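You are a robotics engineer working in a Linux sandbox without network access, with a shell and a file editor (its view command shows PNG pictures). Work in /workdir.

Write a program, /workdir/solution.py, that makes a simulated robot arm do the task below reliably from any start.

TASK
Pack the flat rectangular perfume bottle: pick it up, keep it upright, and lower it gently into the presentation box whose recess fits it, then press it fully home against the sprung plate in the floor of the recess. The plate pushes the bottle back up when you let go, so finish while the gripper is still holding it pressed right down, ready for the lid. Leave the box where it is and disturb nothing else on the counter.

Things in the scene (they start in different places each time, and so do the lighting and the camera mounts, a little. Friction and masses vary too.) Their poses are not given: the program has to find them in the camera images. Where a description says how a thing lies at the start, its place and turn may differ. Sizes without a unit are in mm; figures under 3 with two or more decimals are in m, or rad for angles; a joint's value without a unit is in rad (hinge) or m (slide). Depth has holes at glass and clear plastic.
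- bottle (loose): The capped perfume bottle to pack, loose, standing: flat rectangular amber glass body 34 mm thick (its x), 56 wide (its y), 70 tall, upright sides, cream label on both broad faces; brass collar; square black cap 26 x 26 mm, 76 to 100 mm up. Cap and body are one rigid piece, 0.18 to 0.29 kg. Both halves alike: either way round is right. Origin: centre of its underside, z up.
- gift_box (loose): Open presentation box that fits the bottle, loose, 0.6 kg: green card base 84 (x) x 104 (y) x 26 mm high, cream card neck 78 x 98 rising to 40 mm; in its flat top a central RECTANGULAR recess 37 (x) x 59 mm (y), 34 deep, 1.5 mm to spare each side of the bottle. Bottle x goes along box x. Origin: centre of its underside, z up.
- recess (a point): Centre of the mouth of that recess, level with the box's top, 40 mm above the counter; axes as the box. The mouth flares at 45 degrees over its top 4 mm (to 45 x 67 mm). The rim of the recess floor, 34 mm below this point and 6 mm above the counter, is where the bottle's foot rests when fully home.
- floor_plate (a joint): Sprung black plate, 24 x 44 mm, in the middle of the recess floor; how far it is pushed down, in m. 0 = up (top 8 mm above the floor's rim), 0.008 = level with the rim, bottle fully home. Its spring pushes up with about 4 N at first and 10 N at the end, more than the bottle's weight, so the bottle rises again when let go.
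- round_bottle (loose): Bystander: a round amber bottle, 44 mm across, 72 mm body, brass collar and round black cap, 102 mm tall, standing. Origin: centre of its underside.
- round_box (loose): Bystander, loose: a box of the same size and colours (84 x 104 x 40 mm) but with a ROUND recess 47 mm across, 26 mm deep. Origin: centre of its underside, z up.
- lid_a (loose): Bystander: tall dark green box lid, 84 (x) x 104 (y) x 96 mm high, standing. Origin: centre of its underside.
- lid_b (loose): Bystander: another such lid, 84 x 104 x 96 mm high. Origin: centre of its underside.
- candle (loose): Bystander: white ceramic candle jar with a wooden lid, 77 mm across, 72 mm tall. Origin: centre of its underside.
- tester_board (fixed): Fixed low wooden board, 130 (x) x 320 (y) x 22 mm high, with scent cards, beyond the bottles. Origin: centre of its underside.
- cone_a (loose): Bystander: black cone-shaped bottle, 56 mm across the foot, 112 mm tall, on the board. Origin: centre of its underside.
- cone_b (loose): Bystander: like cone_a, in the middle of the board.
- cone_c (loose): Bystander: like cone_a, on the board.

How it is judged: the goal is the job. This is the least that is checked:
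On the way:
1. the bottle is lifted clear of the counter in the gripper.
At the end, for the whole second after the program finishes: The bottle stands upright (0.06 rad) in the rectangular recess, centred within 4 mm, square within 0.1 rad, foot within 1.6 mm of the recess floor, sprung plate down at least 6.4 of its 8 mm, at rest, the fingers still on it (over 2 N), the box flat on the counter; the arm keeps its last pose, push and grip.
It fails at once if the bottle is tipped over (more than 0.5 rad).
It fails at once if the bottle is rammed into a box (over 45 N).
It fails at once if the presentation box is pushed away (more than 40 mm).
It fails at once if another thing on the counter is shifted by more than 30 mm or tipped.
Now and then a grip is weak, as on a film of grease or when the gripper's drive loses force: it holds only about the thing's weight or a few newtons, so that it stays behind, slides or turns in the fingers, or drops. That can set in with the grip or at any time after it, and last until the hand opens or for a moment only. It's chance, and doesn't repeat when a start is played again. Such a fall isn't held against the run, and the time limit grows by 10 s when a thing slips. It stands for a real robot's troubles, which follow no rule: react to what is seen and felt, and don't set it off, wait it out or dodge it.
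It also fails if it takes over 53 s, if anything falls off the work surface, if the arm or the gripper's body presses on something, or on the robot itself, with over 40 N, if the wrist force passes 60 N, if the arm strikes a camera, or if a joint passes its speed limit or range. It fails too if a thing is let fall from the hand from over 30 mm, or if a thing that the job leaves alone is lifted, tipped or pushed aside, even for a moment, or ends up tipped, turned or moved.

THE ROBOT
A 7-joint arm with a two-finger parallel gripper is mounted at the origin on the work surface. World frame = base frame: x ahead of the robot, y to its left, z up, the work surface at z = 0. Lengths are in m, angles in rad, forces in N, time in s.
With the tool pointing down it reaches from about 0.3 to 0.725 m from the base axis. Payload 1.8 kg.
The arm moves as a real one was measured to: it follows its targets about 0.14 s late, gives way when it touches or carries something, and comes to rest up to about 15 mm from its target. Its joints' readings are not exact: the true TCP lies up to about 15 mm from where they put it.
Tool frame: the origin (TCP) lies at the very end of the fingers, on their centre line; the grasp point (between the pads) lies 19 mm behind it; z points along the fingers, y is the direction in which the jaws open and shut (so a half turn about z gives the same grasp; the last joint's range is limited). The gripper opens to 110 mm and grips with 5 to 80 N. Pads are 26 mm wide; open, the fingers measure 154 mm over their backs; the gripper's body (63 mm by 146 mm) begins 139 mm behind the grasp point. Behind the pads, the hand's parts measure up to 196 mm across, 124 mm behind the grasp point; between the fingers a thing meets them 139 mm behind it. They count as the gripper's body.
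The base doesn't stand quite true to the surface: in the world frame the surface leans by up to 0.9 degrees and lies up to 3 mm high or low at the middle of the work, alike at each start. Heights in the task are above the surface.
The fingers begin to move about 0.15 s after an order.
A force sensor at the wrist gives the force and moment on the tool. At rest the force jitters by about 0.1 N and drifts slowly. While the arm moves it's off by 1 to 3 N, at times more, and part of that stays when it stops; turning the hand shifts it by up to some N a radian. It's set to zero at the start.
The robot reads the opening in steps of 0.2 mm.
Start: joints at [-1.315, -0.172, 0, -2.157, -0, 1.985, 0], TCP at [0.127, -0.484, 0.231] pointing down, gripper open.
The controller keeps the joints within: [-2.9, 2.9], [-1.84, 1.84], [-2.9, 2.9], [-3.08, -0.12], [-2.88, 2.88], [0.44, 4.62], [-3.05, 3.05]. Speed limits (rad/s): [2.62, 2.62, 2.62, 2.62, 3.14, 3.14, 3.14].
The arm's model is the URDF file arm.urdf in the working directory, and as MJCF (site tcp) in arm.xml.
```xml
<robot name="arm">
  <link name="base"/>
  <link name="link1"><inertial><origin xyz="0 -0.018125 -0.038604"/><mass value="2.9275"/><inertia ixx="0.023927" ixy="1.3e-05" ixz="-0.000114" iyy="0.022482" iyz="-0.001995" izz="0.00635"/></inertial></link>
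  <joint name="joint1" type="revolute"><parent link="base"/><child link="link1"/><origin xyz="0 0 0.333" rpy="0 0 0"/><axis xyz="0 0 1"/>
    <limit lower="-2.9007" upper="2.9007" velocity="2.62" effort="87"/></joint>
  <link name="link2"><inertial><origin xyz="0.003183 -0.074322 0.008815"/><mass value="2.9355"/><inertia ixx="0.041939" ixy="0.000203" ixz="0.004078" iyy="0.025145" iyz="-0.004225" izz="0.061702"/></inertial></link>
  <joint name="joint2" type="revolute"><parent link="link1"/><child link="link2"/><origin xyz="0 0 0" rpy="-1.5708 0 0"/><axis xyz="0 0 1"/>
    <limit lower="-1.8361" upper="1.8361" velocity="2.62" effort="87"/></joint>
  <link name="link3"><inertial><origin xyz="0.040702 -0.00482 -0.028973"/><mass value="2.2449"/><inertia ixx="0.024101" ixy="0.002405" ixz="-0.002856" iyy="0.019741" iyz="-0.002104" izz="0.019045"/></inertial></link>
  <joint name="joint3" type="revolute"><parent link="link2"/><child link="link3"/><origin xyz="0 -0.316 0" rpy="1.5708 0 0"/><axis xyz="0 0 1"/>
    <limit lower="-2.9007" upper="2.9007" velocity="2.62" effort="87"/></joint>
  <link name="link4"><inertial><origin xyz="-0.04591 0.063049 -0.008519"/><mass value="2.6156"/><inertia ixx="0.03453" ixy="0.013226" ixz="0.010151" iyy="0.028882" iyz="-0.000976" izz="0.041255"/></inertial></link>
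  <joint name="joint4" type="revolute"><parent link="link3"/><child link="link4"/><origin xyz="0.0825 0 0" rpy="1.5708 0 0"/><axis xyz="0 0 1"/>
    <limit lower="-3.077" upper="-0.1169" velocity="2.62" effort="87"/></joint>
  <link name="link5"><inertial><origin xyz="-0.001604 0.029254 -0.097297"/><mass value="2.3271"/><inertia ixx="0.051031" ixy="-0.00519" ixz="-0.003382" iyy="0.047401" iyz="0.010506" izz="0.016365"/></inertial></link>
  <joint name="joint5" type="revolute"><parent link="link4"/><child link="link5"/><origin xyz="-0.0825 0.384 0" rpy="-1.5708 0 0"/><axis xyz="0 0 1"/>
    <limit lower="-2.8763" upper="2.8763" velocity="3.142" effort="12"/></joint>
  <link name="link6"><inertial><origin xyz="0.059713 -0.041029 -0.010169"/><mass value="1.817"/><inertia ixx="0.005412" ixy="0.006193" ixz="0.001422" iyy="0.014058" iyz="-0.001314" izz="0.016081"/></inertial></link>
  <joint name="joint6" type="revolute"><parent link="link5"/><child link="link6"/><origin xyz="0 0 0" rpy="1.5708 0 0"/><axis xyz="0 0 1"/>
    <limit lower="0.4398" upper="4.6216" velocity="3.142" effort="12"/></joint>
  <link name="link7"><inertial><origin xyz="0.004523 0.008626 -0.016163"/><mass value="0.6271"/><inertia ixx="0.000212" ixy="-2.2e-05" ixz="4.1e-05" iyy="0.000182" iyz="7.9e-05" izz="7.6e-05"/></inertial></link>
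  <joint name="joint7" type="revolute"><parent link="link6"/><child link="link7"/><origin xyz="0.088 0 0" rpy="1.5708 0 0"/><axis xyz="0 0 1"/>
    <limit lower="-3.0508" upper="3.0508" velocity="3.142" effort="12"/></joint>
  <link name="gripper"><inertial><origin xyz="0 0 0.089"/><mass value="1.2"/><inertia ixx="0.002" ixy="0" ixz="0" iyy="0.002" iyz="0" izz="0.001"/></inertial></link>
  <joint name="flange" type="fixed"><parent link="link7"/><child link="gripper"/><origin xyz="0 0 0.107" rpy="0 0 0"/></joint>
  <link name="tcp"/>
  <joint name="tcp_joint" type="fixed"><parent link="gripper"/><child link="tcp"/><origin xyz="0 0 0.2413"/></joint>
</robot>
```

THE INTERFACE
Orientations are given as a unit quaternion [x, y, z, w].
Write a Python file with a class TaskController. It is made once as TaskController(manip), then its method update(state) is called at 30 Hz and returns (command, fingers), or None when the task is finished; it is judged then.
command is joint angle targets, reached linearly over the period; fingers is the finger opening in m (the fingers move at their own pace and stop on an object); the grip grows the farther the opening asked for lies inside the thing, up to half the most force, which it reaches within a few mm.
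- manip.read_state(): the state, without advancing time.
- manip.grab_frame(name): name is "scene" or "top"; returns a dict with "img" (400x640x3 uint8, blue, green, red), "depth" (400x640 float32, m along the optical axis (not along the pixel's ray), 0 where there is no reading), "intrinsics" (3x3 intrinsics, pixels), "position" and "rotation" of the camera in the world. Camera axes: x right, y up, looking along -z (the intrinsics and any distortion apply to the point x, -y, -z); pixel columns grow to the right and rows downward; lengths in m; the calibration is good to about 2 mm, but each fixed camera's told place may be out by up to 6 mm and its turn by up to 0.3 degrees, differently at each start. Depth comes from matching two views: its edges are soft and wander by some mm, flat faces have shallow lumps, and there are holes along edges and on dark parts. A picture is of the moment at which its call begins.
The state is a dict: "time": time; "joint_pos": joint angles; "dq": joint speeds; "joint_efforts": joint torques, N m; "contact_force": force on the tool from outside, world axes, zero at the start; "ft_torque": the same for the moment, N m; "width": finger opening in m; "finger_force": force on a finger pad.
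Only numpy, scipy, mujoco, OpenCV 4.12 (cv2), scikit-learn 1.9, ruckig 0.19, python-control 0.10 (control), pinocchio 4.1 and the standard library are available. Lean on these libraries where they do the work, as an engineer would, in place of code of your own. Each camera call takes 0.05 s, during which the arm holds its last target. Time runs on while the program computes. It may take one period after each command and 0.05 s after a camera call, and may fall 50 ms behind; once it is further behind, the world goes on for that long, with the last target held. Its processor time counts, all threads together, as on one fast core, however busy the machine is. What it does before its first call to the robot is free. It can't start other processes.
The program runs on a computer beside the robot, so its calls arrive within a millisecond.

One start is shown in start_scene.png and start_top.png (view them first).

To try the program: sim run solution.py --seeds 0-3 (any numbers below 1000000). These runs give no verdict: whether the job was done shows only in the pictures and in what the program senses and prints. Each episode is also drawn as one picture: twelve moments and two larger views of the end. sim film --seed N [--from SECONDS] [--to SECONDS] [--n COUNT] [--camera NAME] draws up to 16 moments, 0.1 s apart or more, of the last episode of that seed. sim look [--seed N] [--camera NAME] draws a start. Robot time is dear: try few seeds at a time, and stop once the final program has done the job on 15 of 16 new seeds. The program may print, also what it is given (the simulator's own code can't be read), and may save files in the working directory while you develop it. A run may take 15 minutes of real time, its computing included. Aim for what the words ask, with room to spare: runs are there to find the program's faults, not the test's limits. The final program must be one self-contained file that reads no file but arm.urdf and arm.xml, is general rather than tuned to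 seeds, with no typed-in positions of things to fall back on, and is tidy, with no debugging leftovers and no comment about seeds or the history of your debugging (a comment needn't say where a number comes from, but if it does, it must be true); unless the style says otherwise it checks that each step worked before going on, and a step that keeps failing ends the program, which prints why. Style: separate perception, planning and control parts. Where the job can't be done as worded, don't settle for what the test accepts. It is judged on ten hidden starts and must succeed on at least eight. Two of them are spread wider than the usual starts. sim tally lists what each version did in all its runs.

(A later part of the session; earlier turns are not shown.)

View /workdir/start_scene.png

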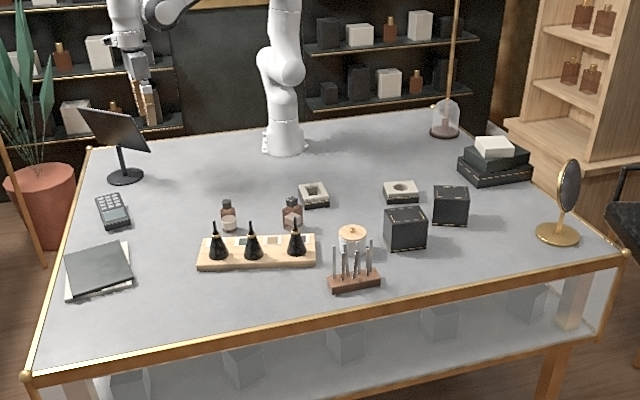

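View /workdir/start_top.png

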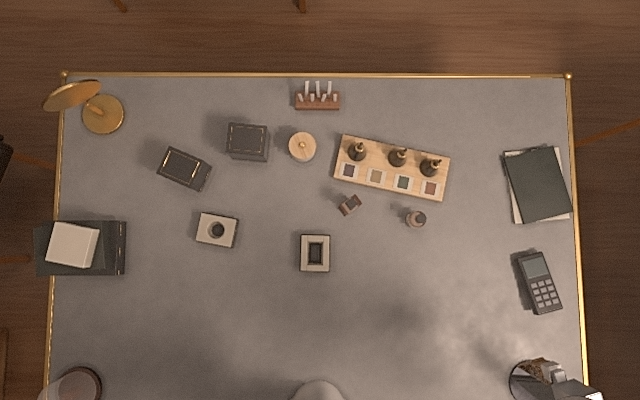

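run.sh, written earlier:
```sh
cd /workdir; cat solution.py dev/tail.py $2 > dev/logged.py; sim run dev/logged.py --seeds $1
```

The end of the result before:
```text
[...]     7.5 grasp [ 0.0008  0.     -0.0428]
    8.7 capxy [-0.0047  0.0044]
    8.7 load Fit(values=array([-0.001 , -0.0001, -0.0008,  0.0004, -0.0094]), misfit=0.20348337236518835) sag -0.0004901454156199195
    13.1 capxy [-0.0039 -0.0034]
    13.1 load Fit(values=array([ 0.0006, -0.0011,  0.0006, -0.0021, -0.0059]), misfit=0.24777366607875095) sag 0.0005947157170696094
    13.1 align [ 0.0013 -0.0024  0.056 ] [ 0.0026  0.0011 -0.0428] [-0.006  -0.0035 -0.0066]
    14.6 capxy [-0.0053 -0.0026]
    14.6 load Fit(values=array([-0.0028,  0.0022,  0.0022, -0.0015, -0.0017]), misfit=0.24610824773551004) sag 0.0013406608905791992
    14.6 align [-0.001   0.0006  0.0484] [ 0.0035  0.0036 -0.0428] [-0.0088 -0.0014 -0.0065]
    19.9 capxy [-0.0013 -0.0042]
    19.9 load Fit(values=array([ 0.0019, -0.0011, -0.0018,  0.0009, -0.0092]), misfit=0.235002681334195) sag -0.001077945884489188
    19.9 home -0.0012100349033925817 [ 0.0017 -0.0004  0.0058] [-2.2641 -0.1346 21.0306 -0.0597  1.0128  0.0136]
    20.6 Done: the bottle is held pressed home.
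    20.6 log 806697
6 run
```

```bash
cd /workdir; cat > dev/fz.py <<'E'
from lg import *
import glob,os
fs=sorted(glob.glob('dev/log_*'),key=os.path.getmtime)[-int(sys.argv[1]):];n=len(fs)
fig,ax=plt.subplots((n+3)//4,4,figsize=(18,4*((n+3)//4)))
for f,a in zip(fs,ax.ravel()):
    L=pickle.load(open(f,'rb'))[0][-150:];g=lambda k:np.array([l[k] for l in L]);z=(g('foot')[:,2]-g('off')[:,2]+g('off')[-1,2])*1e3
    a.plot(z,g('F')[:,:3],'.-',ms=3);a.set_title(f);a.grid();a.set_xlim(0,47);a.set_xticks(range(0,47,4))
plt.tight_layout();plt.savefig('pics/c.png',dpi=90)
E
python3 dev/fz.py 7; python3 dev/lg.py 281469 15 26
```

View /workdir/pics/c.png

View /workdir/pics/b.png

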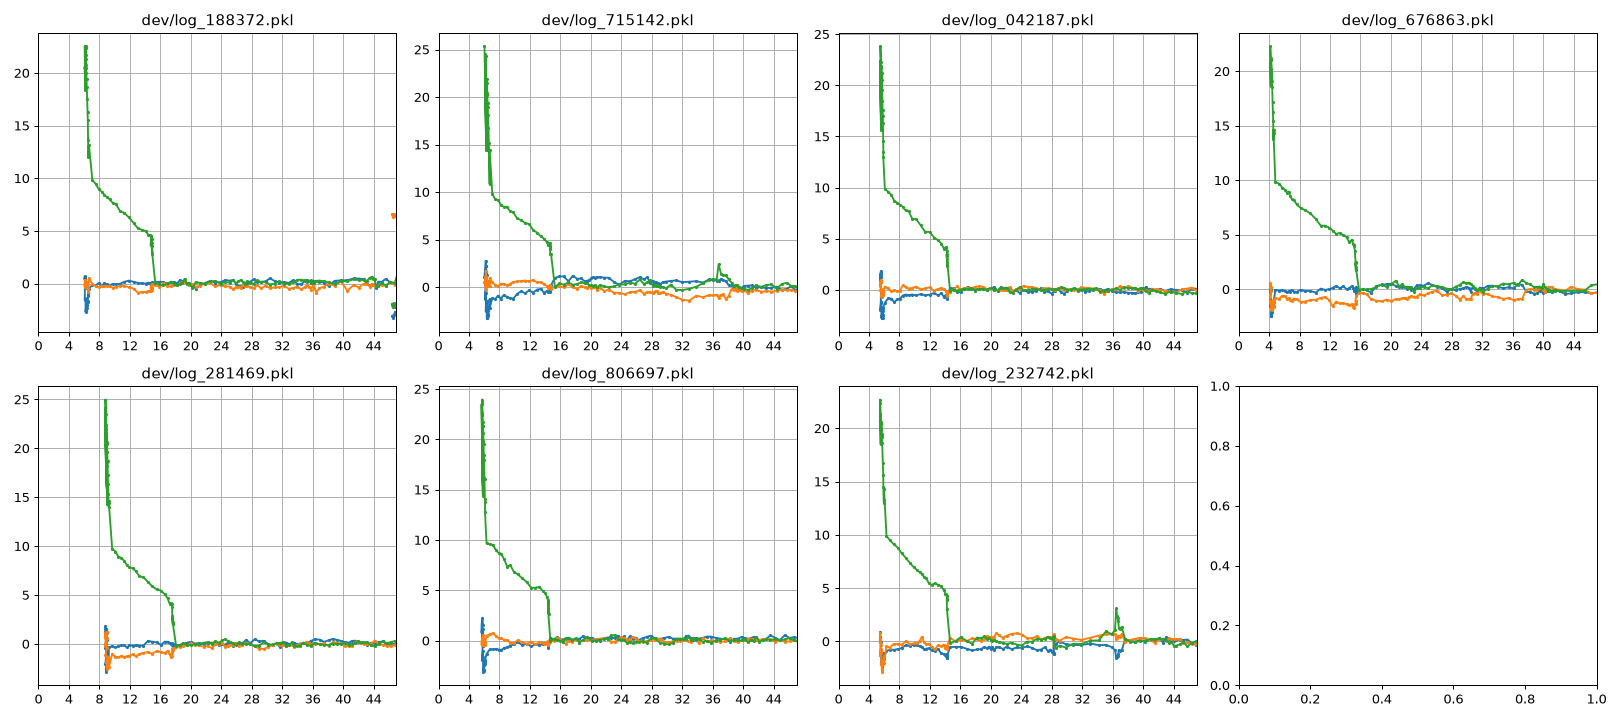

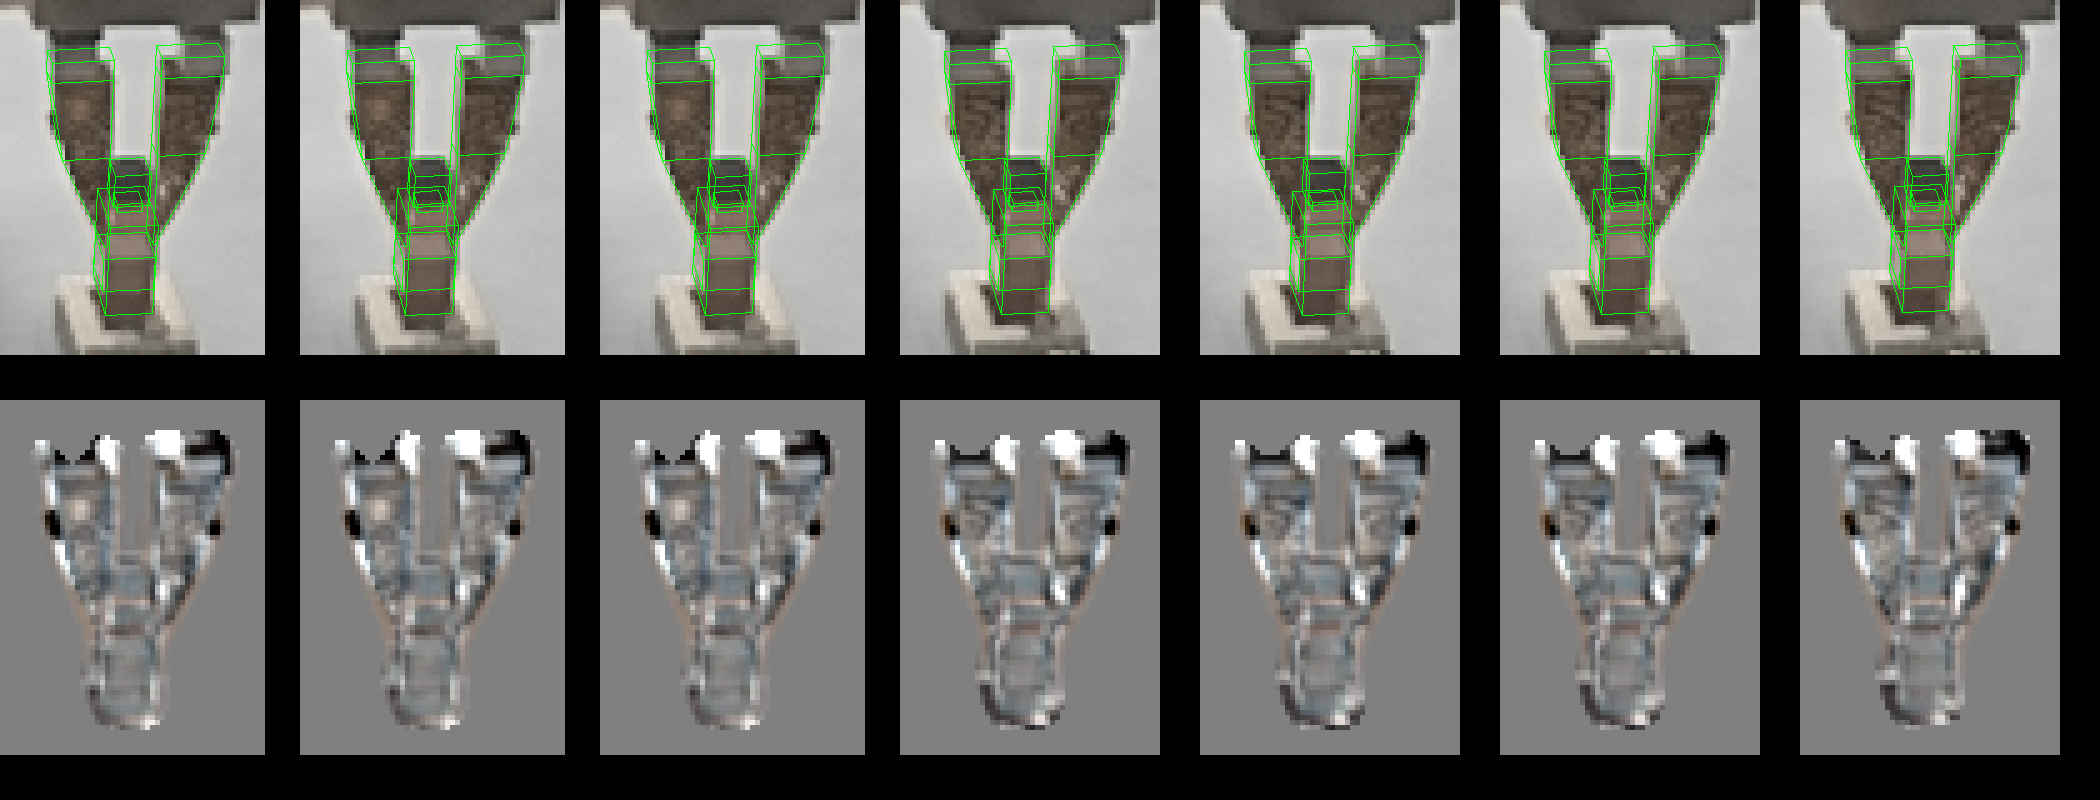

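```bash
cd /workdir; cat > dev/t5.py <<'E'
from lg import *
import glob
fs=sorted(glob.glob('dev/log_*'));fig,ax=plt.subplots(len(fs),3,figsize=(18,14))
for f,a in zip(fs,ax):
    L=pickle.load(open(f,'rb'))[0];L=[l for l in L if np.isfinite(l['foot'][0])];g=lambda k:np.array([l[k] for l in L]);t=g('time')
    o=g('off')[:,2];print(f,o[np.r_[True,np.diff(o)!=0]]*1e3,g('joint_pos')[[0,-1],6])
    a[0].plot(t,g('finger_force'),t,g('width')*1e3);a[0].set_title(f);a[1].plot(t,g('contact_force')[:,2].clip(-9,5));a[2].plot(t[-70:],g('F')[-70:,:3],'.-')
plt.tight_layout();plt.savefig('pics/c.png',dpi=90)
E
python3 dev/t5.py; python3 dev/lg.py 676863 19 28
```

View /workdir/pics/c.png

View /workdir/pics/b.png

```text
dev/log_042187.pkl [-8.183  -8.0738 -8.1537 -7.7465 -7.8599 -7.521 ] [-1.0933 -0.5955]
dev/log_188372.pkl [-10.6554 -10.738   -9.9358 -10.101  -10.2211  -9.3135] [ 0.0468 -0.6869]
dev/log_232742.pkl [-3.583  -3.1246 -6.3625 -6.4966 -5.7658] [1.6814 2.4229]
dev/log_281469.pkl [-11.7372 -11.8485 -10.0851 -10.1262  -9.864   -9.8154  -9.7798] [0.1998 0.7046]
dev/log_676863.pkl [-1.3913 -1.5118 -2.6567 -2.557  -3.0075 -1.493 ] [-1.799   0.1351]
dev/log_715142.pkl [-6.166  -5.9432 -7.6009 -7.5385 -7.3283 -6.397 ] [ 0.3823 -0.739 ]
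dev/log_806697.pkl [-6.7537 -7.028  -6.6467 -6.5226 -6.4391] [1.5722 1.984 ]
```

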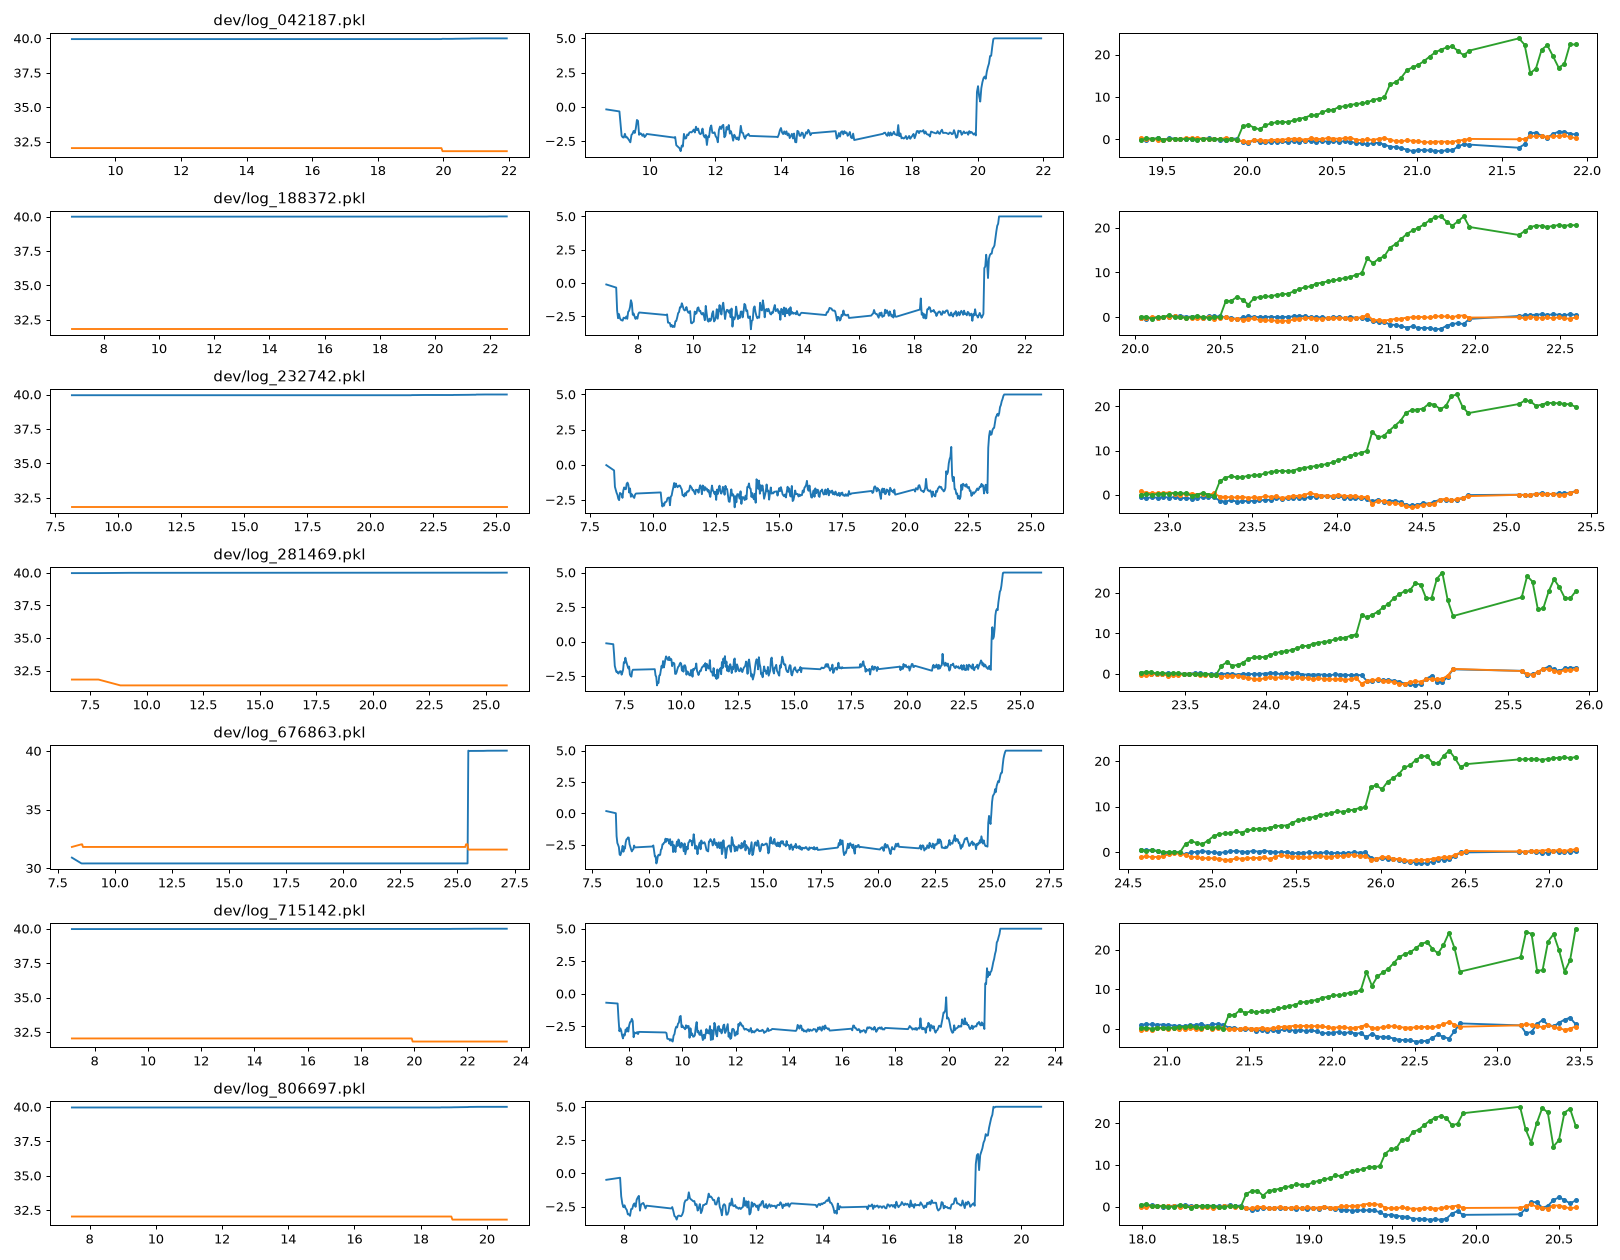

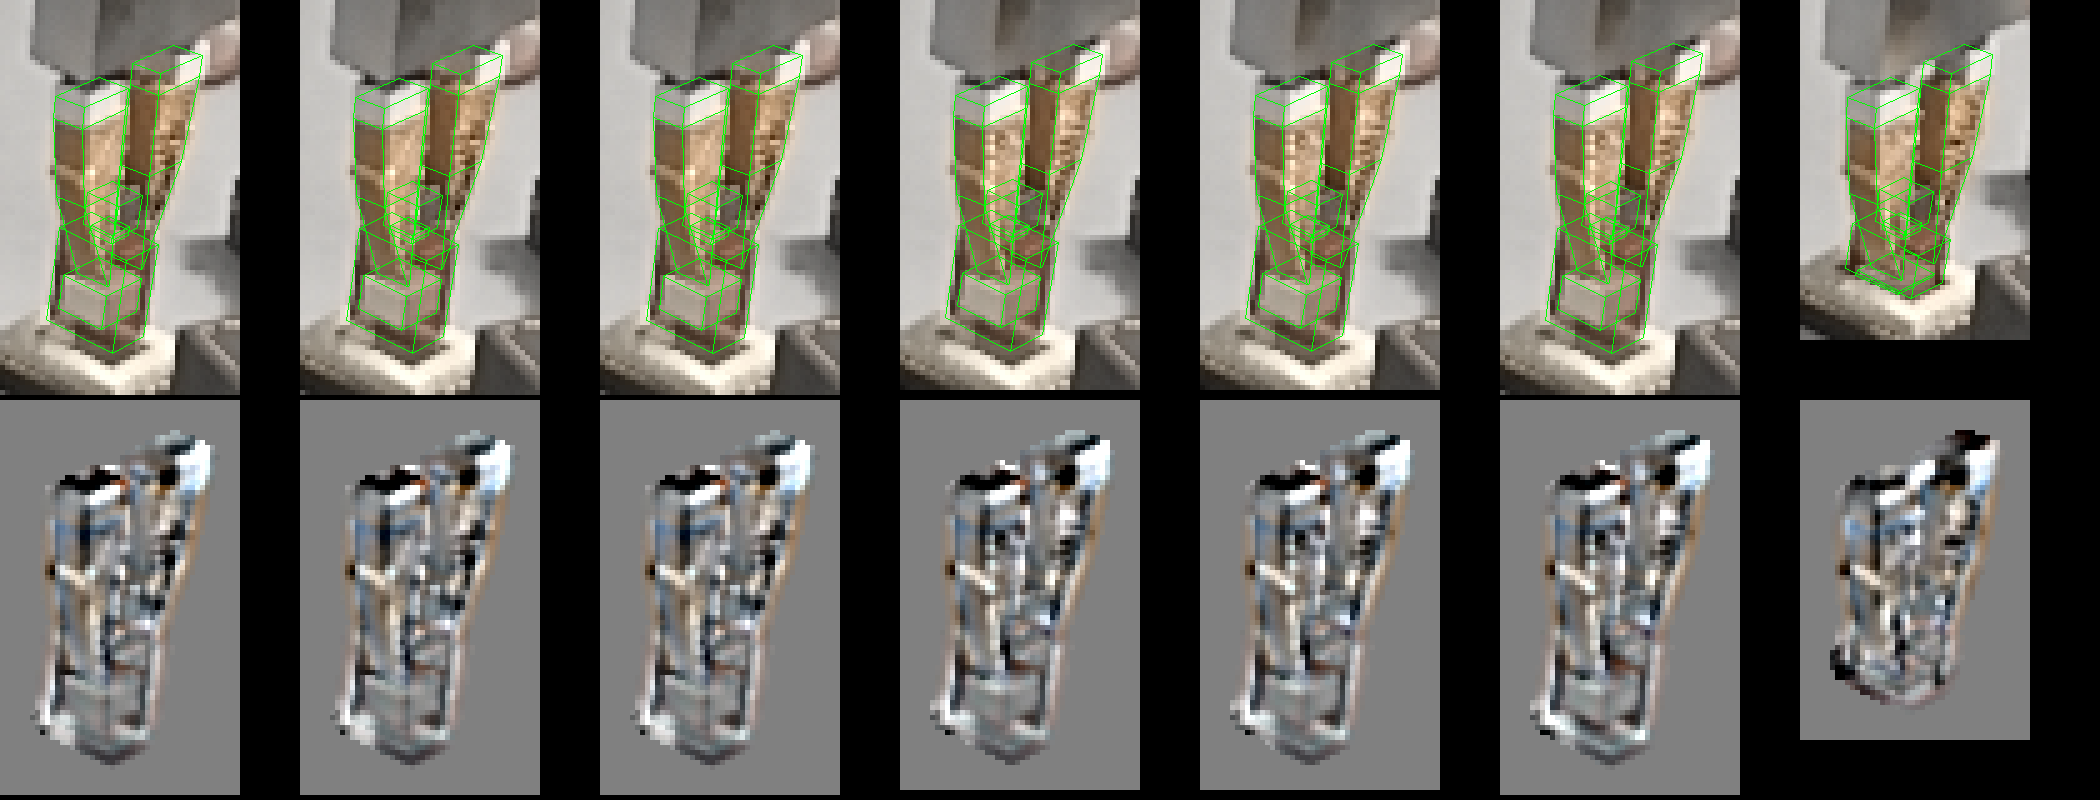

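```bash
cd /workdir; cat > dev/t6.py <<'E'
from lg import *
import glob,os
fs=sorted(glob.glob('dev/log_*'),key=os.path.getmtime)[-int(sys.argv[1]):];fig,ax=plt.subplots(len(fs),3,figsize=(18,2*len(fs)),squeeze=False)
for f,a in zip(fs,ax):
    L=pickle.load(open(f,'rb'))[0][-130:];g=lambda k:np.array([l[k] for l in L]);t=g('time');F=g('F')
    Rs=np.array([Rotation.from_rotvec(l['rot']).as_matrix()@turn(*l['tg'][3:]) for l in L])
    Fl=np.einsum('ni,nij->nj',F[:,:3],Rs);Ml=np.einsum('ni,nij->nj',F[:,3:],Rs)
    m=F[:,2]>12
    print(f,np.linalg.lstsq(np.c_[Fl[m][:,[0,2]],m[m]],Ml[m,1])[0],np.linalg.lstsq(np.c_[Fl[m][:,[1,2]],m[m]],Ml[m,0])[0])
    Mf=Ml-np.cross([0,0,-.284],Fl)
    a[0].plot(t,Fl,'.-');a[0].set_title(f);a[1].plot(t,Mf[:,:2],'.-');a[1].grid();a[2].plot(t,g('tg')[:,4])
plt.tight_layout();plt.savefig('pics/c.png',dpi=90)
E
python3 dev/t6.py 7
```

View /workdir/pics/c.png

```text
dev/log_188372.pkl [-0.3254  0.0063  0.0648] [0.3782 0.0003 0.0386]
dev/log_715142.pkl [-0.3028  0.0074 -0.0092] [ 0.3404  0.0047 -0.0185]
dev/log_042187.pkl [-0.3069  0.0121 -0.0524] [ 0.3169  0.0186 -0.1406]
dev/log_676863.pkl [-0.3345  0.0079 -0.0144] [0.3246 0.0113 0.0207]
dev/log_281469.pkl [-0.3179  0.0095  0.2007] [ 0.3275 -0.002   0.0374]
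dev/log_806697.pkl [-0.297  -0.0029 -0.0403] [ 0.3215 -0.0188  0.084 ]
dev/log_232742.pkl [-0.3121 -0.0029 -0.1129] [ 0.2941 -0.0218  0.1453]
```

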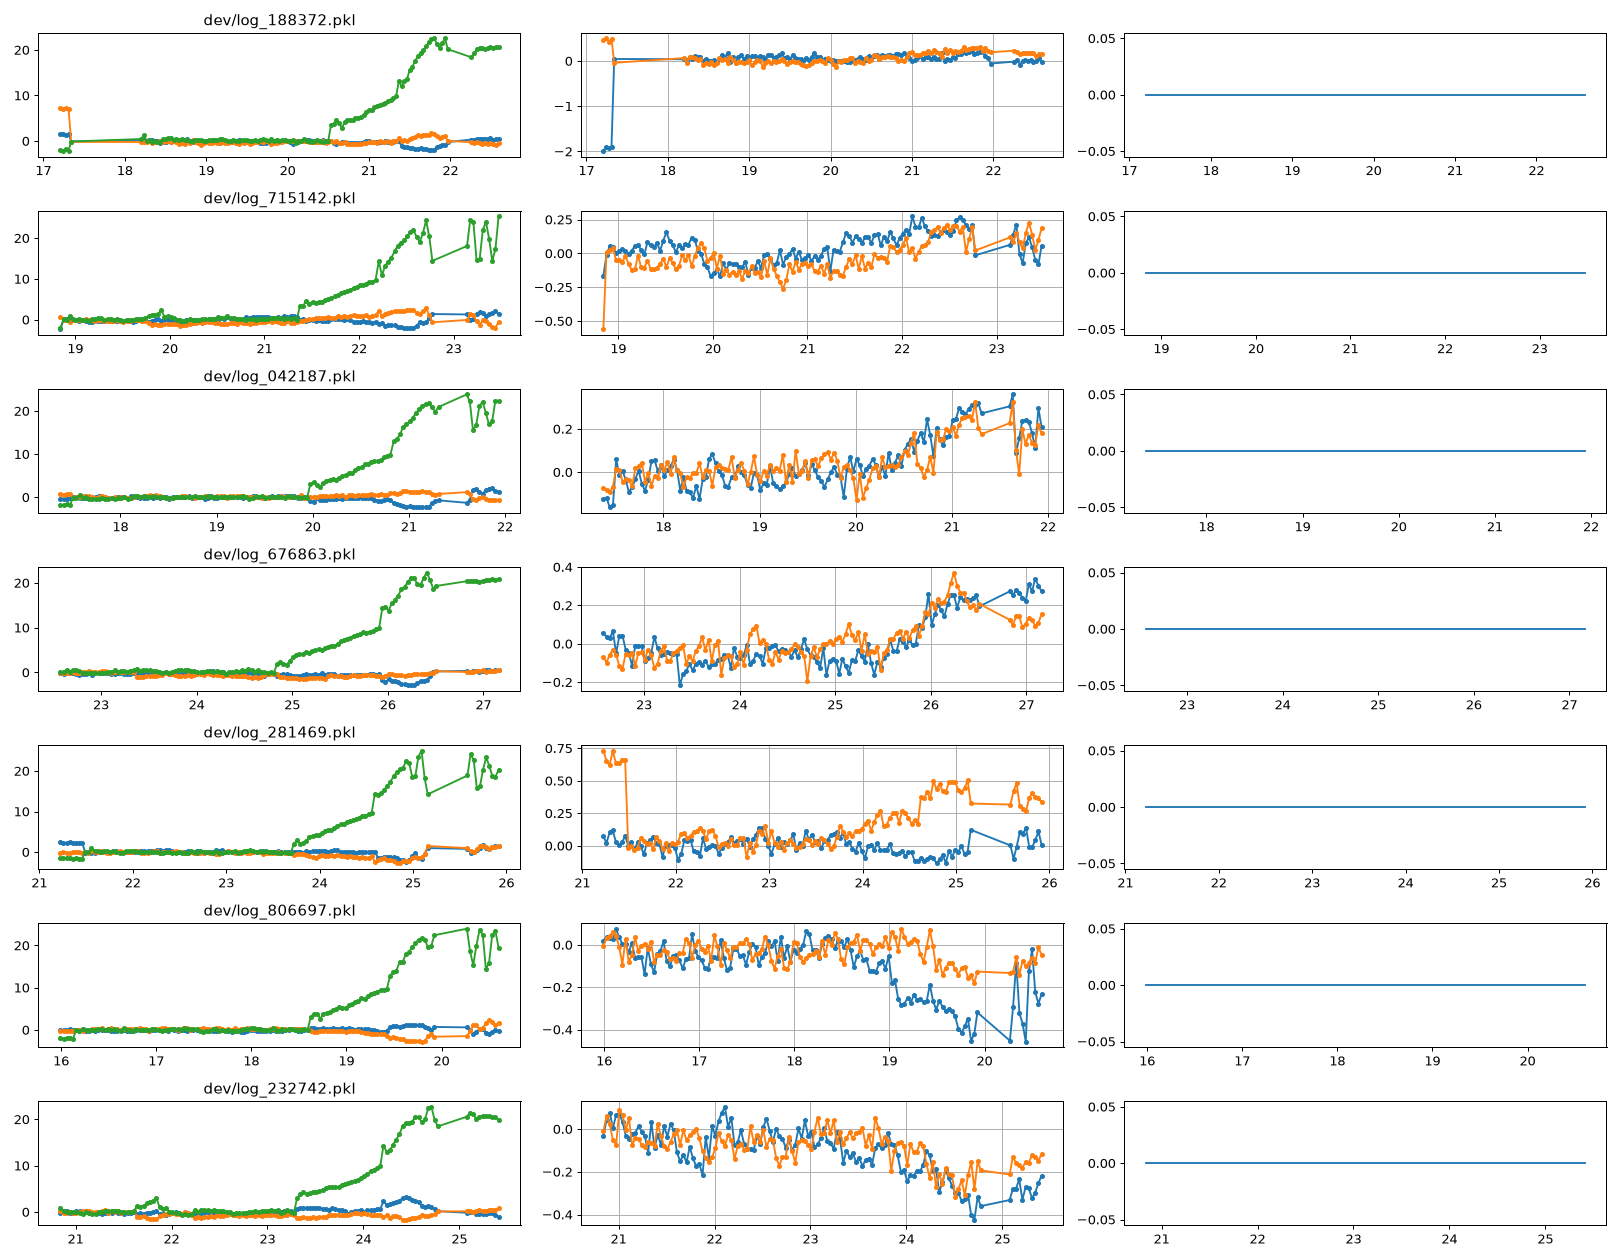

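```bash
cd /workdir; cat > dev/ed.py <<'E'
s=open('solution.py').read()
def rep(a,b):
    global s
    assert s.count(a)==1,a
    s=s.replace(a,b);open('solution.py','w').write(s)
def span(a,b,new):
    global s
    i=s.index(a);j=s.index(b,i) if b else len(s);s=s[:i]+new+s[j:];open('solution.py','w').write(s)
E
PYTHONPATH=dev python3 - <<'E'
from ed import *
rep("0.4280 ","0.4285 ");rep("MAX_MISFIT = 0.45","MAX_MISFIT = 0.55");rep("LOOK_HEIGHT = 0.135","LOOK_HEIGHT = 0.145")
rep("BOX_HEIGHT + 0.016 ","BOX_HEIGHT + 0.022 ");rep("(0.0, 0.008, 0.016)","(0.0, 0.009, 0.018)");rep("SLIP = 0.004 ","SLIP = 0.003 ")
rep("    print('capxy', hand.rotation[:2, :2] @ centre)  # DEV\n","")
rep('''            pose = Pose(bottle.position + [v[0] + v[2], v[1] + v[3], 0], bottle.rotation @ lean(v[4]))
''','''            pose = leant(Pose(bottle.position + [v[0] + v[2], v[1] + v[3], 0], bottle.rotation), v[4])
''')
span("def lean(angle)","Pose = namedtuple","")
rep("def yaw_of(",'''def leant(bottle, angle, pivot=0.030):
    """The bottle's pose after the one turn it can make between the pads, about a height above its foot."""
    rotation = bottle.rotation @ Rotation.from_euler("x", angle).as_matrix()
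    return Pose(bottle.position + pivot * (bottle.rotation - rotation)[:, 2], rotation)


def yaw_of(''')
rep('''        return Sighting(hand.position + [v[0], v[1], 0], bottle.position + [v[0] + v[2], v[1] + v[3], 0], v[4], ray)
''','''        face_on = abs(hand.rotation[:2, 1] @ ray[:2]) / np.linalg.norm(ray[:2])
        lean = v[4] if abs(v[4]) * max(face_on, 0.4) > 0.05 else 0.0      # seen edge on, a lean hardly shows
        return Sighting(hand.position + [v[0], v[1], 0], bottle.position + [v[0] + v[2], v[1] + v[3], 0], lean, ray)
''')
rep('''            sideways = (seen.foot - seen.hand) @ self.arm.hand().rotation[:, 0]
            self.grasp = self.grasp._replace(position=np.array([sideways, 0, bottle.position[2] - seen.hand[2]]))
''','''            foot = np.append(seen.foot[:2], bottle.position[2])
            self.grasp = Pose((foot - seen.hand) @ self.arm.hand().rotation * [1, 0, 1], self.grasp.rotation)
''')
span("    def align(self","    def let_go",'''    def align(self, aim, height_known):
        """Bring the bottle's foot over the aim by sight, allowing for any slip in the fingers."""
        goals = []                            # for the hand, as the joints would tell it
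        for _ in range(5):
            seen = self.look(self.eyes.box, self.eyes.backdrop, reach=6)
            sag = seen.sag(self.held().position)
            sag = sag if sag > self.SLIP and not height_known else 0.0
            foot, hand = seen.foot + sag * seen.ray, self.arm.hand()
            grasp = leant(Pose((foot - hand.position) @ hand.rotation, self.grasp.rotation), seen.lean)
            if sag or seen.lean:
                print(f"The bottle has slid {1000 * sag:.0f} mm and turned {seen.lean:.2f} rad in the fingers.")
                self.grasp, goals = grasp, []
            print('align', foot - aim, grasp.position, self.arm.offset)  # DEV
            yaw, pitch = self.arm.target[3:] - [0, seen.lean]
            height = np.clip(foot[2], BOX_HEIGHT + 0.004, BOX_HEIGHT + 0.009)
            goal = np.append(aim[:2], height) - turn(yaw, pitch) @ grasp.position
            goals.append((goal - self.arm.offset)[:2])
            goal[:2] = np.mean(goals[-2:], axis=0) + self.arm.offset[:2]
            yield from self.move(goal, 0.04, pitch=pitch)
            yield from self.settle()
            if len(goals) > 1 and np.linalg.norm(goals[-1] - goals[-2]) < 0.004:
                return
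        raise GripLost("the bottle won't stay put above the recess")

    def insert(self):
        """Lower the bottle into the recess; if it lands on the rim, lift it and aim again."""
        aim = self.eyes.box.position.copy()
        for count in range(self.ATTEMPTS + 1):
            yield from self.align(aim, height_known=count > 0)
            self.arm.tare()
            yield from self.push_down(self.ENTRY_FORCE, PLATE_HEIGHT + 0.008)
            height = self.held().position[2]
            if height < BOX_HEIGHT - 0.010:
                return
            print("The bottle met the rim: aiming again.")
            self.grasp.position[2] += np.clip(height, BOX_HEIGHT - 0.001, BOX_HEIGHT) - height
            borne_at = self.bearing_point()
            print('rim', height, borne_at)  # DEV
            aim -= 0.0025 * borne_at / max(np.linalg.norm(borne_at), 0.01)
            yield from self.move(self.arm.hand().position + 0.009 * UP, 0.04)
            yield from self.settle()
        raise StepFailed("the bottle won't enter the recess")

    def press_home(self):
        """Press until the bottle stands flat on the floor; grip again if the fingers slide down it."""
        for _ in range(self.ATTEMPTS):
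            if (yield from self.push_down(self.PRESS_FORCE, FLOOR_HEIGHT - 0.004, level=True)):
                if (yield from self.stays_home()):
                    return
            print("The bottle is not home: gripping it again.")
            yield from self.move(self.arm.hand().position + (PLATE_HEIGHT - FLOOR_HEIGHT) * UP, 0.03)
            yield from self.settle()
            yield from self.open(BOTTLE_THICKNESS + 0.016)
            yield from self.move(np.append(self.arm.target[:2], PLATE_HEIGHT + GRIP_HEIGHT), 0.05, pitch=0.0)
            yield from self.settle()
            self.arm.tare()
            yield from self.close(PLATE_HEIGHT)
        raise StepFailed("the bottle can't be pressed home")

    def stays_home(self):
        """Whether, with the command left as it is, the bottle is seen on the floor and the push lasts."""
        box = self.eyes.box
        self.arm.frozen = True
        seen = self.look(box, self.eyes.backdrop, sunk_to=BOX_HEIGHT)
        gap = seen.foot[2] - seen.sag(box.position) - FLOOR_HEIGHT
        yield from self.wait(0.3)
        self.arm.frozen = False
        print('home', gap, seen.foot - box.position, self.arm.wrench(6)[:3], self.bearing_point(), self.arm.target[4])  # DEV
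        return gap < 0.004 and self.arm.wrench()[2] > 0.75 * self.PRESS_FORCE

''')
rep('''        yield from self.wait(0.5, check=False)
''','''        self.arm.target[2] = max(self.arm.target[2], self.arm.hand().position[2])
        yield from self.wait(0.5, check=False)
''')
span("    def contact_side","    def check_grip",'''    def bearing_point(self):
        """Where the load on the bottle's foot acts, from the middle of the foot."""
        force, moment = np.split(self.arm.wrench(6), 2)
        hand = self.arm.hand()
        lever = self.held().position - hand.position - SENSOR_HEIGHT * hand.rotation[:, 2]
        return np.cross(UP, moment - np.cross(lever, force)) / max(force[2], self.TOUCH_FORCE)

''')
span("    def push_down","    def set_down",'''    def push_down(self, force, lowest, level=False, check=True):
        """Lower the bottle, giving way sideways, until it rests with about this force (True) or its
        foot gets down to the lowest height (False). With level, also rock it flat on its foot."""
        recent, velocity = deque(maxlen=10), np.zeros(3)
        for _ in self.wait(8.0, check):
            felt, height = self.arm.wrench()[:3], self.held().position[2]
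            if height < lowest:
                return False
            off_centre = 0.0
            if level and felt[2] > self.ENTRY_FORCE:
                off_centre = self.bearing_point() @ self.arm.hand().rotation[:, 0]
                self.rock(-np.clip(self.ROCK_RATE * beyond(off_centre, 0.007), -0.08, 0.08) * DT)
            recent.append((height, felt[2]))
            heights, forces = np.transpose(recent)
            if (len(recent) == recent.maxlen and np.ptp(heights) < 0.0003
                    and forces.min() > 0.85 * force - 0.5 and abs(off_centre) < 0.011):
                return True
            wanted = self.YIELD_RATE * np.append(beyond(felt[:2], 0.8), beyond(felt[2] - force, 0.1 * force))
            velocity += 0.4 * (np.clip(wanted, -self.PUSH_SPEED, self.PUSH_SPEED) - velocity)
            self.arm.target[:3] += velocity * DT
            self.arm.blocked = felt[2] > 0.65 * force
            yield
        raise StepFailed("the bottle neither goes down nor comes to rest")

    def rock(self, angle):
        """Turn the hand about the bottle's foot, taking the bottle to be upright afterwards."""
        target = self.arm.target
        target[:3] += (turn(*target[3:]) - turn(target[3], target[4] + angle)) @ self.grasp.position
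        target[4] += angle
        self.grasp = leant(self.grasp, -angle, pivot=0.0)
        if abs(target[4]) > 0.35:
            raise GripLost("the bottle sits askew in the fingers")

''')
span("    TOUCH_FORCE, PRESS","    SLIP =",'''    TOUCH_FORCE, ENTRY_FORCE = 5.0, 8.0
    PRESS_FORCE = 19.0                        # the plate's spring takes about 10 N at the end
    FIRM_GRIP = 20.0
    PUSH_SPEED = 0.014
    YIELD_RATE = 0.004                        # m/s of give per newton
    ROCK_RATE = 6.0                           # rad/s per metre that the load is off centre
''')
rep("class TaskController:",'''def beyond(value, dead_band):
    """The part of a number or vector that exceeds a dead band."""
    return value * max(0.0, 1 - dead_band / (np.linalg.norm(value) + 1e-9))


class TaskController:''')
rep('''        self.wrenches = deque(maxlen=6)
''','''        self.wrenches = deque(maxlen=6)
        self.frozen = False               # repeat the last command
        self.blocked = False              # for one period: in hard contact, so feed no motion forward
''')
rep('''        joints = self.solve()
        speed = (joints - self.joints) / DT
''','''        if self.frozen:
            return self.command, self.opening
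        joints = self.solve()
        speed = np.zeros(7) if self.blocked else (joints - self.joints) / DT
''')
rep("self.joints, self.joint_speed = joints, speed","self.joints, self.joint_speed, self.blocked = joints, speed, False")
E
sh dev/run.sh 8-11 | grep -v -e ' box Fit' -e ' bottle Fit' -e drawn| cut -c1-150; python3 dev/t6.py 4 >/dev/null
```

View /workdir/pics/c.png

```text
seed 8: ran (25.69 s, 3.41 s of it while the program computed)
  peaks (forces smoothed over 0.04 s; joint_speed as a share of its limit): {'wrist_N': 22.62, 'joint_speed': 0.23}
  printed:
    4.3 hand Fit(values=array([ 0.4596, -0.2329]), misfit=0.20619342555242196)
    7.5 load Fit(values=array([-0.0005, -0.0001,  0.    , -0.0003,  0.0003]), misfit=0.2222969215632357) sag 2.7658933464791993e-05
    7.5 grasp [-0.0002 -0.     -0.0426]
    8.7 load Fit(values=array([-0.001 ,  0.0001,  0.0002,  0.    ,  0.0038]), misfit=0.23323774343898707) sag 8.97720418956779e-05
    16.1 load Fit(values=array([ 0.0097, -0.0062, -0.0003, -0.0024,  0.0931]), misfit=0.2498928287359978) sag 0.0003584747922374246
    16.1 align [ 0.0099 -0.008   0.062 ] [-0.0005 -0.0024 -0.0426] [ 0.0006 -0.0079 -0.0068]
    18.1 load Fit(values=array([ 0.001 , -0.0004, -0.0001, -0.0024,  0.0464]), misfit=0.2503514681569512) sag 0.0004610549341339066
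    18.1 align [ 0.0008 -0.001   0.0494] [-0.0003 -0.0024 -0.0426] [ 0.0016 -0.0083 -0.0065]
    23.7 load Fit(values=array([-0.0016,  0.0005,  0.0023, -0.0024,  0.0301]), misfit=0.27153369888987017) sag 0.0016010107801372128
    24.4 home -0.0010052767465195452 [0.0021 0.0007 0.0058] [-2.1897 -1.4427 25.3511] [-0.0077  0.0055  0.    ] 0.007175851172674931
    24.4 Done: the bottle is held pressed home.
    24.4 log 093790
seed 9: ran (25.71 s, 3.16 s of it while the program computed)
  peaks (forces smoothed over 0.04 s; joint_speed as a share of its limit): {'wrist_N': 18.38, 'joint_speed': 0.3}
  printed:
    3.6 hand Fit(values=array([ 0.5298, -0.3612]), misfit=0.26666007260121455)
    6.7 load Fit(values=array([0.0017, 0.0004, 0.001 , 0.0015, 0.026 ]), misfit=0.2605707424217212) sag 0.0006225882320001534
    6.7 grasp [-0.0011  0.     -0.0424]
    8.0 load Fit(values=array([ 0.0013, -0.0004, -0.0004,  0.0008,  0.0119]), misfit=0.23210152056512565) sag -0.000249707684341612
    15.7 load Fit(values=array([ 0.0051, -0.0058, -0.0021,  0.0012,  0.0288]), misfit=0.2773292729995489) sag -0.0013460394724553275
    15.7 align [ 0.0039 -0.0044  0.0624] [-0.0021  0.0023 -0.0424] [ 0.0026 -0.0036 -0.0084]
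    17.5 load Fit(values=array([-0.0014,  0.0005,  0.001 ,  0.0002,  0.0259]), misfit=0.2685541973186499) sag 0.0005013999077496427
    17.5 align [ 0.0014 -0.0003  0.0488] [-0.0002 -0.0005 -0.0424] [ 0.0013 -0.0031 -0.0086]
    23.8 load Fit(values=array([ 0.0007,  0.0005,  0.002 , -0.0003, -0.0013]), misfit=0.2879977584485152) sag 0.001174552721802376
    24.4 home -0.0016216080242281855 [0.0028 0.0003 0.0059] [-0.9821 -1.5711 21.0102] [ 0.0029 -0.0054  0.    ] 0.015274862483074676
    24.4 Done: the bottle is held pressed home.
    24.4 log 605802
seed 10: ran (35.03 s, 4.47 s of it while the program computed)
  peaks (forces smoothed over 0.04 s; joint_speed as a share of its limit): {'wrist_N': 23.71, 'joint_speed': 0.23}
  printed:
    4.1 hand Fit(values=array([ 0.5171, -0.4108]), misfit=0.23608752055011994)
    7.3 load Fit(values=array([-0.0001,  0.0004,  0.0012,  0.0008,  0.0161]), misfit=0.24523516092702682) sag 0.0007845828851018673
    7.3 grasp [ 0.0011  0.     -0.0431]
    8.5 load Fit(values=array([-0.0003, -0.0001, -0.0011,  0.0013,  0.0197]), misfit=0.2209651967639374) sag -0.0006249564408649644
    18.2 load Fit(values=array([-0.0004, -0.0062,  0.0057, -0.0098,  0.0248]), misfit=0.22279944158384304) sag 0.00503144216337274
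    18.2 The bottle has slid 5 mm and turned 0.00 rad in the fingers.
    18.2 align [-0.0026 -0.0104  0.0604] [-0.0046 -0.0017 -0.0481] [-0.0139 -0.0049 -0.0053]
    20.3 load Fit(values=array([ 0.0025, -0.0011, -0.0005, -0.0001,  0.0104]), misfit=0.20883264125773363) sag -0.0002130010842911805
    20.3 align [ 0.0024 -0.0012  0.0489] [-0.005  -0.0014 -0.0481] [-0.0114 -0.006  -0.0051]
    24.2 The bottle met the rim: aiming again.
    24.2 rim 0.03466558115818219 [-0.0084 -0.0182  0.    ]
    25.9 load Fit(values=array([ 0.0018, -0.0013,  0.0045, -0.0029,  0.0101]), misfit=0.2001600777636624) sag 0.0028515362786034138
    25.9 align [ 0.0079 -0.0058  0.0474] [-0.0035 -0.0069 -0.0438] [-0.0096 -0.0073 -0.0054]
    27.8 load Fit(values=array([-0.0025,  0.0016,  0.0066, -0.0041,  0.0169]), misfit=0.20040431037533074) sag 0.004106740534341633
    27.8 align [-0.0002 -0.0004  0.0473] [-0.0029 -0.0092 -0.0438] [-0.0121 -0.0057 -0.0056]
    33.1 load Fit(values=array([ 0.0032, -0.0014,  0.0032, -0.0018,  0.0165]), misfit=0.19747800241064095) sag 0.002054784156168021
    33.7 home -0.0002212747252871407 [-0.0003  0.0025  0.005 ] [-1.4447 -1.0288 25.2118] [-0.008   0.0001  0.    ] 0.001874354893870047
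    33.7 Done: the bottle is held pressed home.
    33.7 log 106746
seed 11: ran (38.3 s, 3.58 s of it while the program computed)
  peaks (forces smoothed over 0.04 s; joint_speed as a share of its limit): {'wrist_N': 21.62, 'joint_speed': 0.35}
  printed:
    4.7 hand Fit(values=array([ 0.3526, -0.2429]), misfit=0.15574347020141135)
    7.9 load Fit(values=array([ 0.0025,  0.0002, -0.0004, -0.0004, -0.0068]), misfit=0.18141639169059284) sag -0.00022818681701631735
    7.9 grasp [-0.0004  0.     -0.0424]
    9.1 load Fit(values=array([ 0.0001,  0.    , -0.0038,  0.0003, -0.0045]), misfit=0.21733248142208908) sag -0.0021075072431771596
    16.2 load Fit(values=array([-0.0134,  0.0006,  0.0156, -0.0095,  0.0328]), misfit=0.24922169110976405) sag 0.00829940659346325
    16.2 The bottle has slid 8 mm and turned 0.00 rad in the fingers.
    16.2 align [-0.014  -0.0008  0.0534] [-0.0028  0.     -0.0507] [-0.0262  0.0013 -0.0069]
    18.0 load Fit(values=array([ 0.0003,  0.0006,  0.0059, -0.0039,  0.0358]), misfit=0.20225513757561087) sag 0.003240746837446401
    18.0 The bottle has slid 3 mm and turned 0.00 rad in the fingers.
    18.0 align [-0.0005 -0.0003  0.0458] [-0.004   0.     -0.0539] [-0.0259  0.002  -0.0069]
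    19.2 load Fit(values=array([-0.0043,  0.002 ,  0.0056, -0.0023,  0.031 ]), misfit=0.20766111085463979) sag 0.0028170421883018056
    19.2 align [ 0.0014 -0.      0.0464] [-0.0038 -0.006  -0.0539] [-0.0302  0.0039 -0.0068]
    23.0 load Fit(values=array([ 0.0063, -0.003 , -0.0049,  0.003 ,  0.0221]), misfit=0.2163331186277331) sag -0.0027146491380748133
    23.5 home 0.024136771642912308 [-0.0022  0.0032  0.0286] [-2.0495 -0.008  22.3521] [-0.0103  0.0032  0.    ] 0.0
    23.5 The bottle is not home: gripping it again.
    29.9 load Fit(values=array([ 0.0041, -0.0014, -0.0149,  0.0007,  0.0512]), misfit=0.3266931494010467) sag -0.006783115735328292
    30.6 home 0.010906913404474793 [-0.0051  0.0056  0.0135] [-2.2132 -1.7352 20.9961] [-0.0022 -0.0065  0.    ] 0.025097996449230043
    30.6 The bottle is not home: gripping it again.
    36.4 load Fit(values=array([ 0.0015, -0.0004, -0.0041, -0.0066,  0.0345]), misfit=0.34764633499123365) sag -0.00048578347351677006
    37.0 home 0.0036068521522887274 [0.0082 0.0001 0.0132] [-1.6224 -1.8973 21.4696] [-0.0094 -0.007   0.    ] 0.019086533570521768
    37.0 Done: the bottle is held pressed home.
    37.0 log 266549
4 run
```

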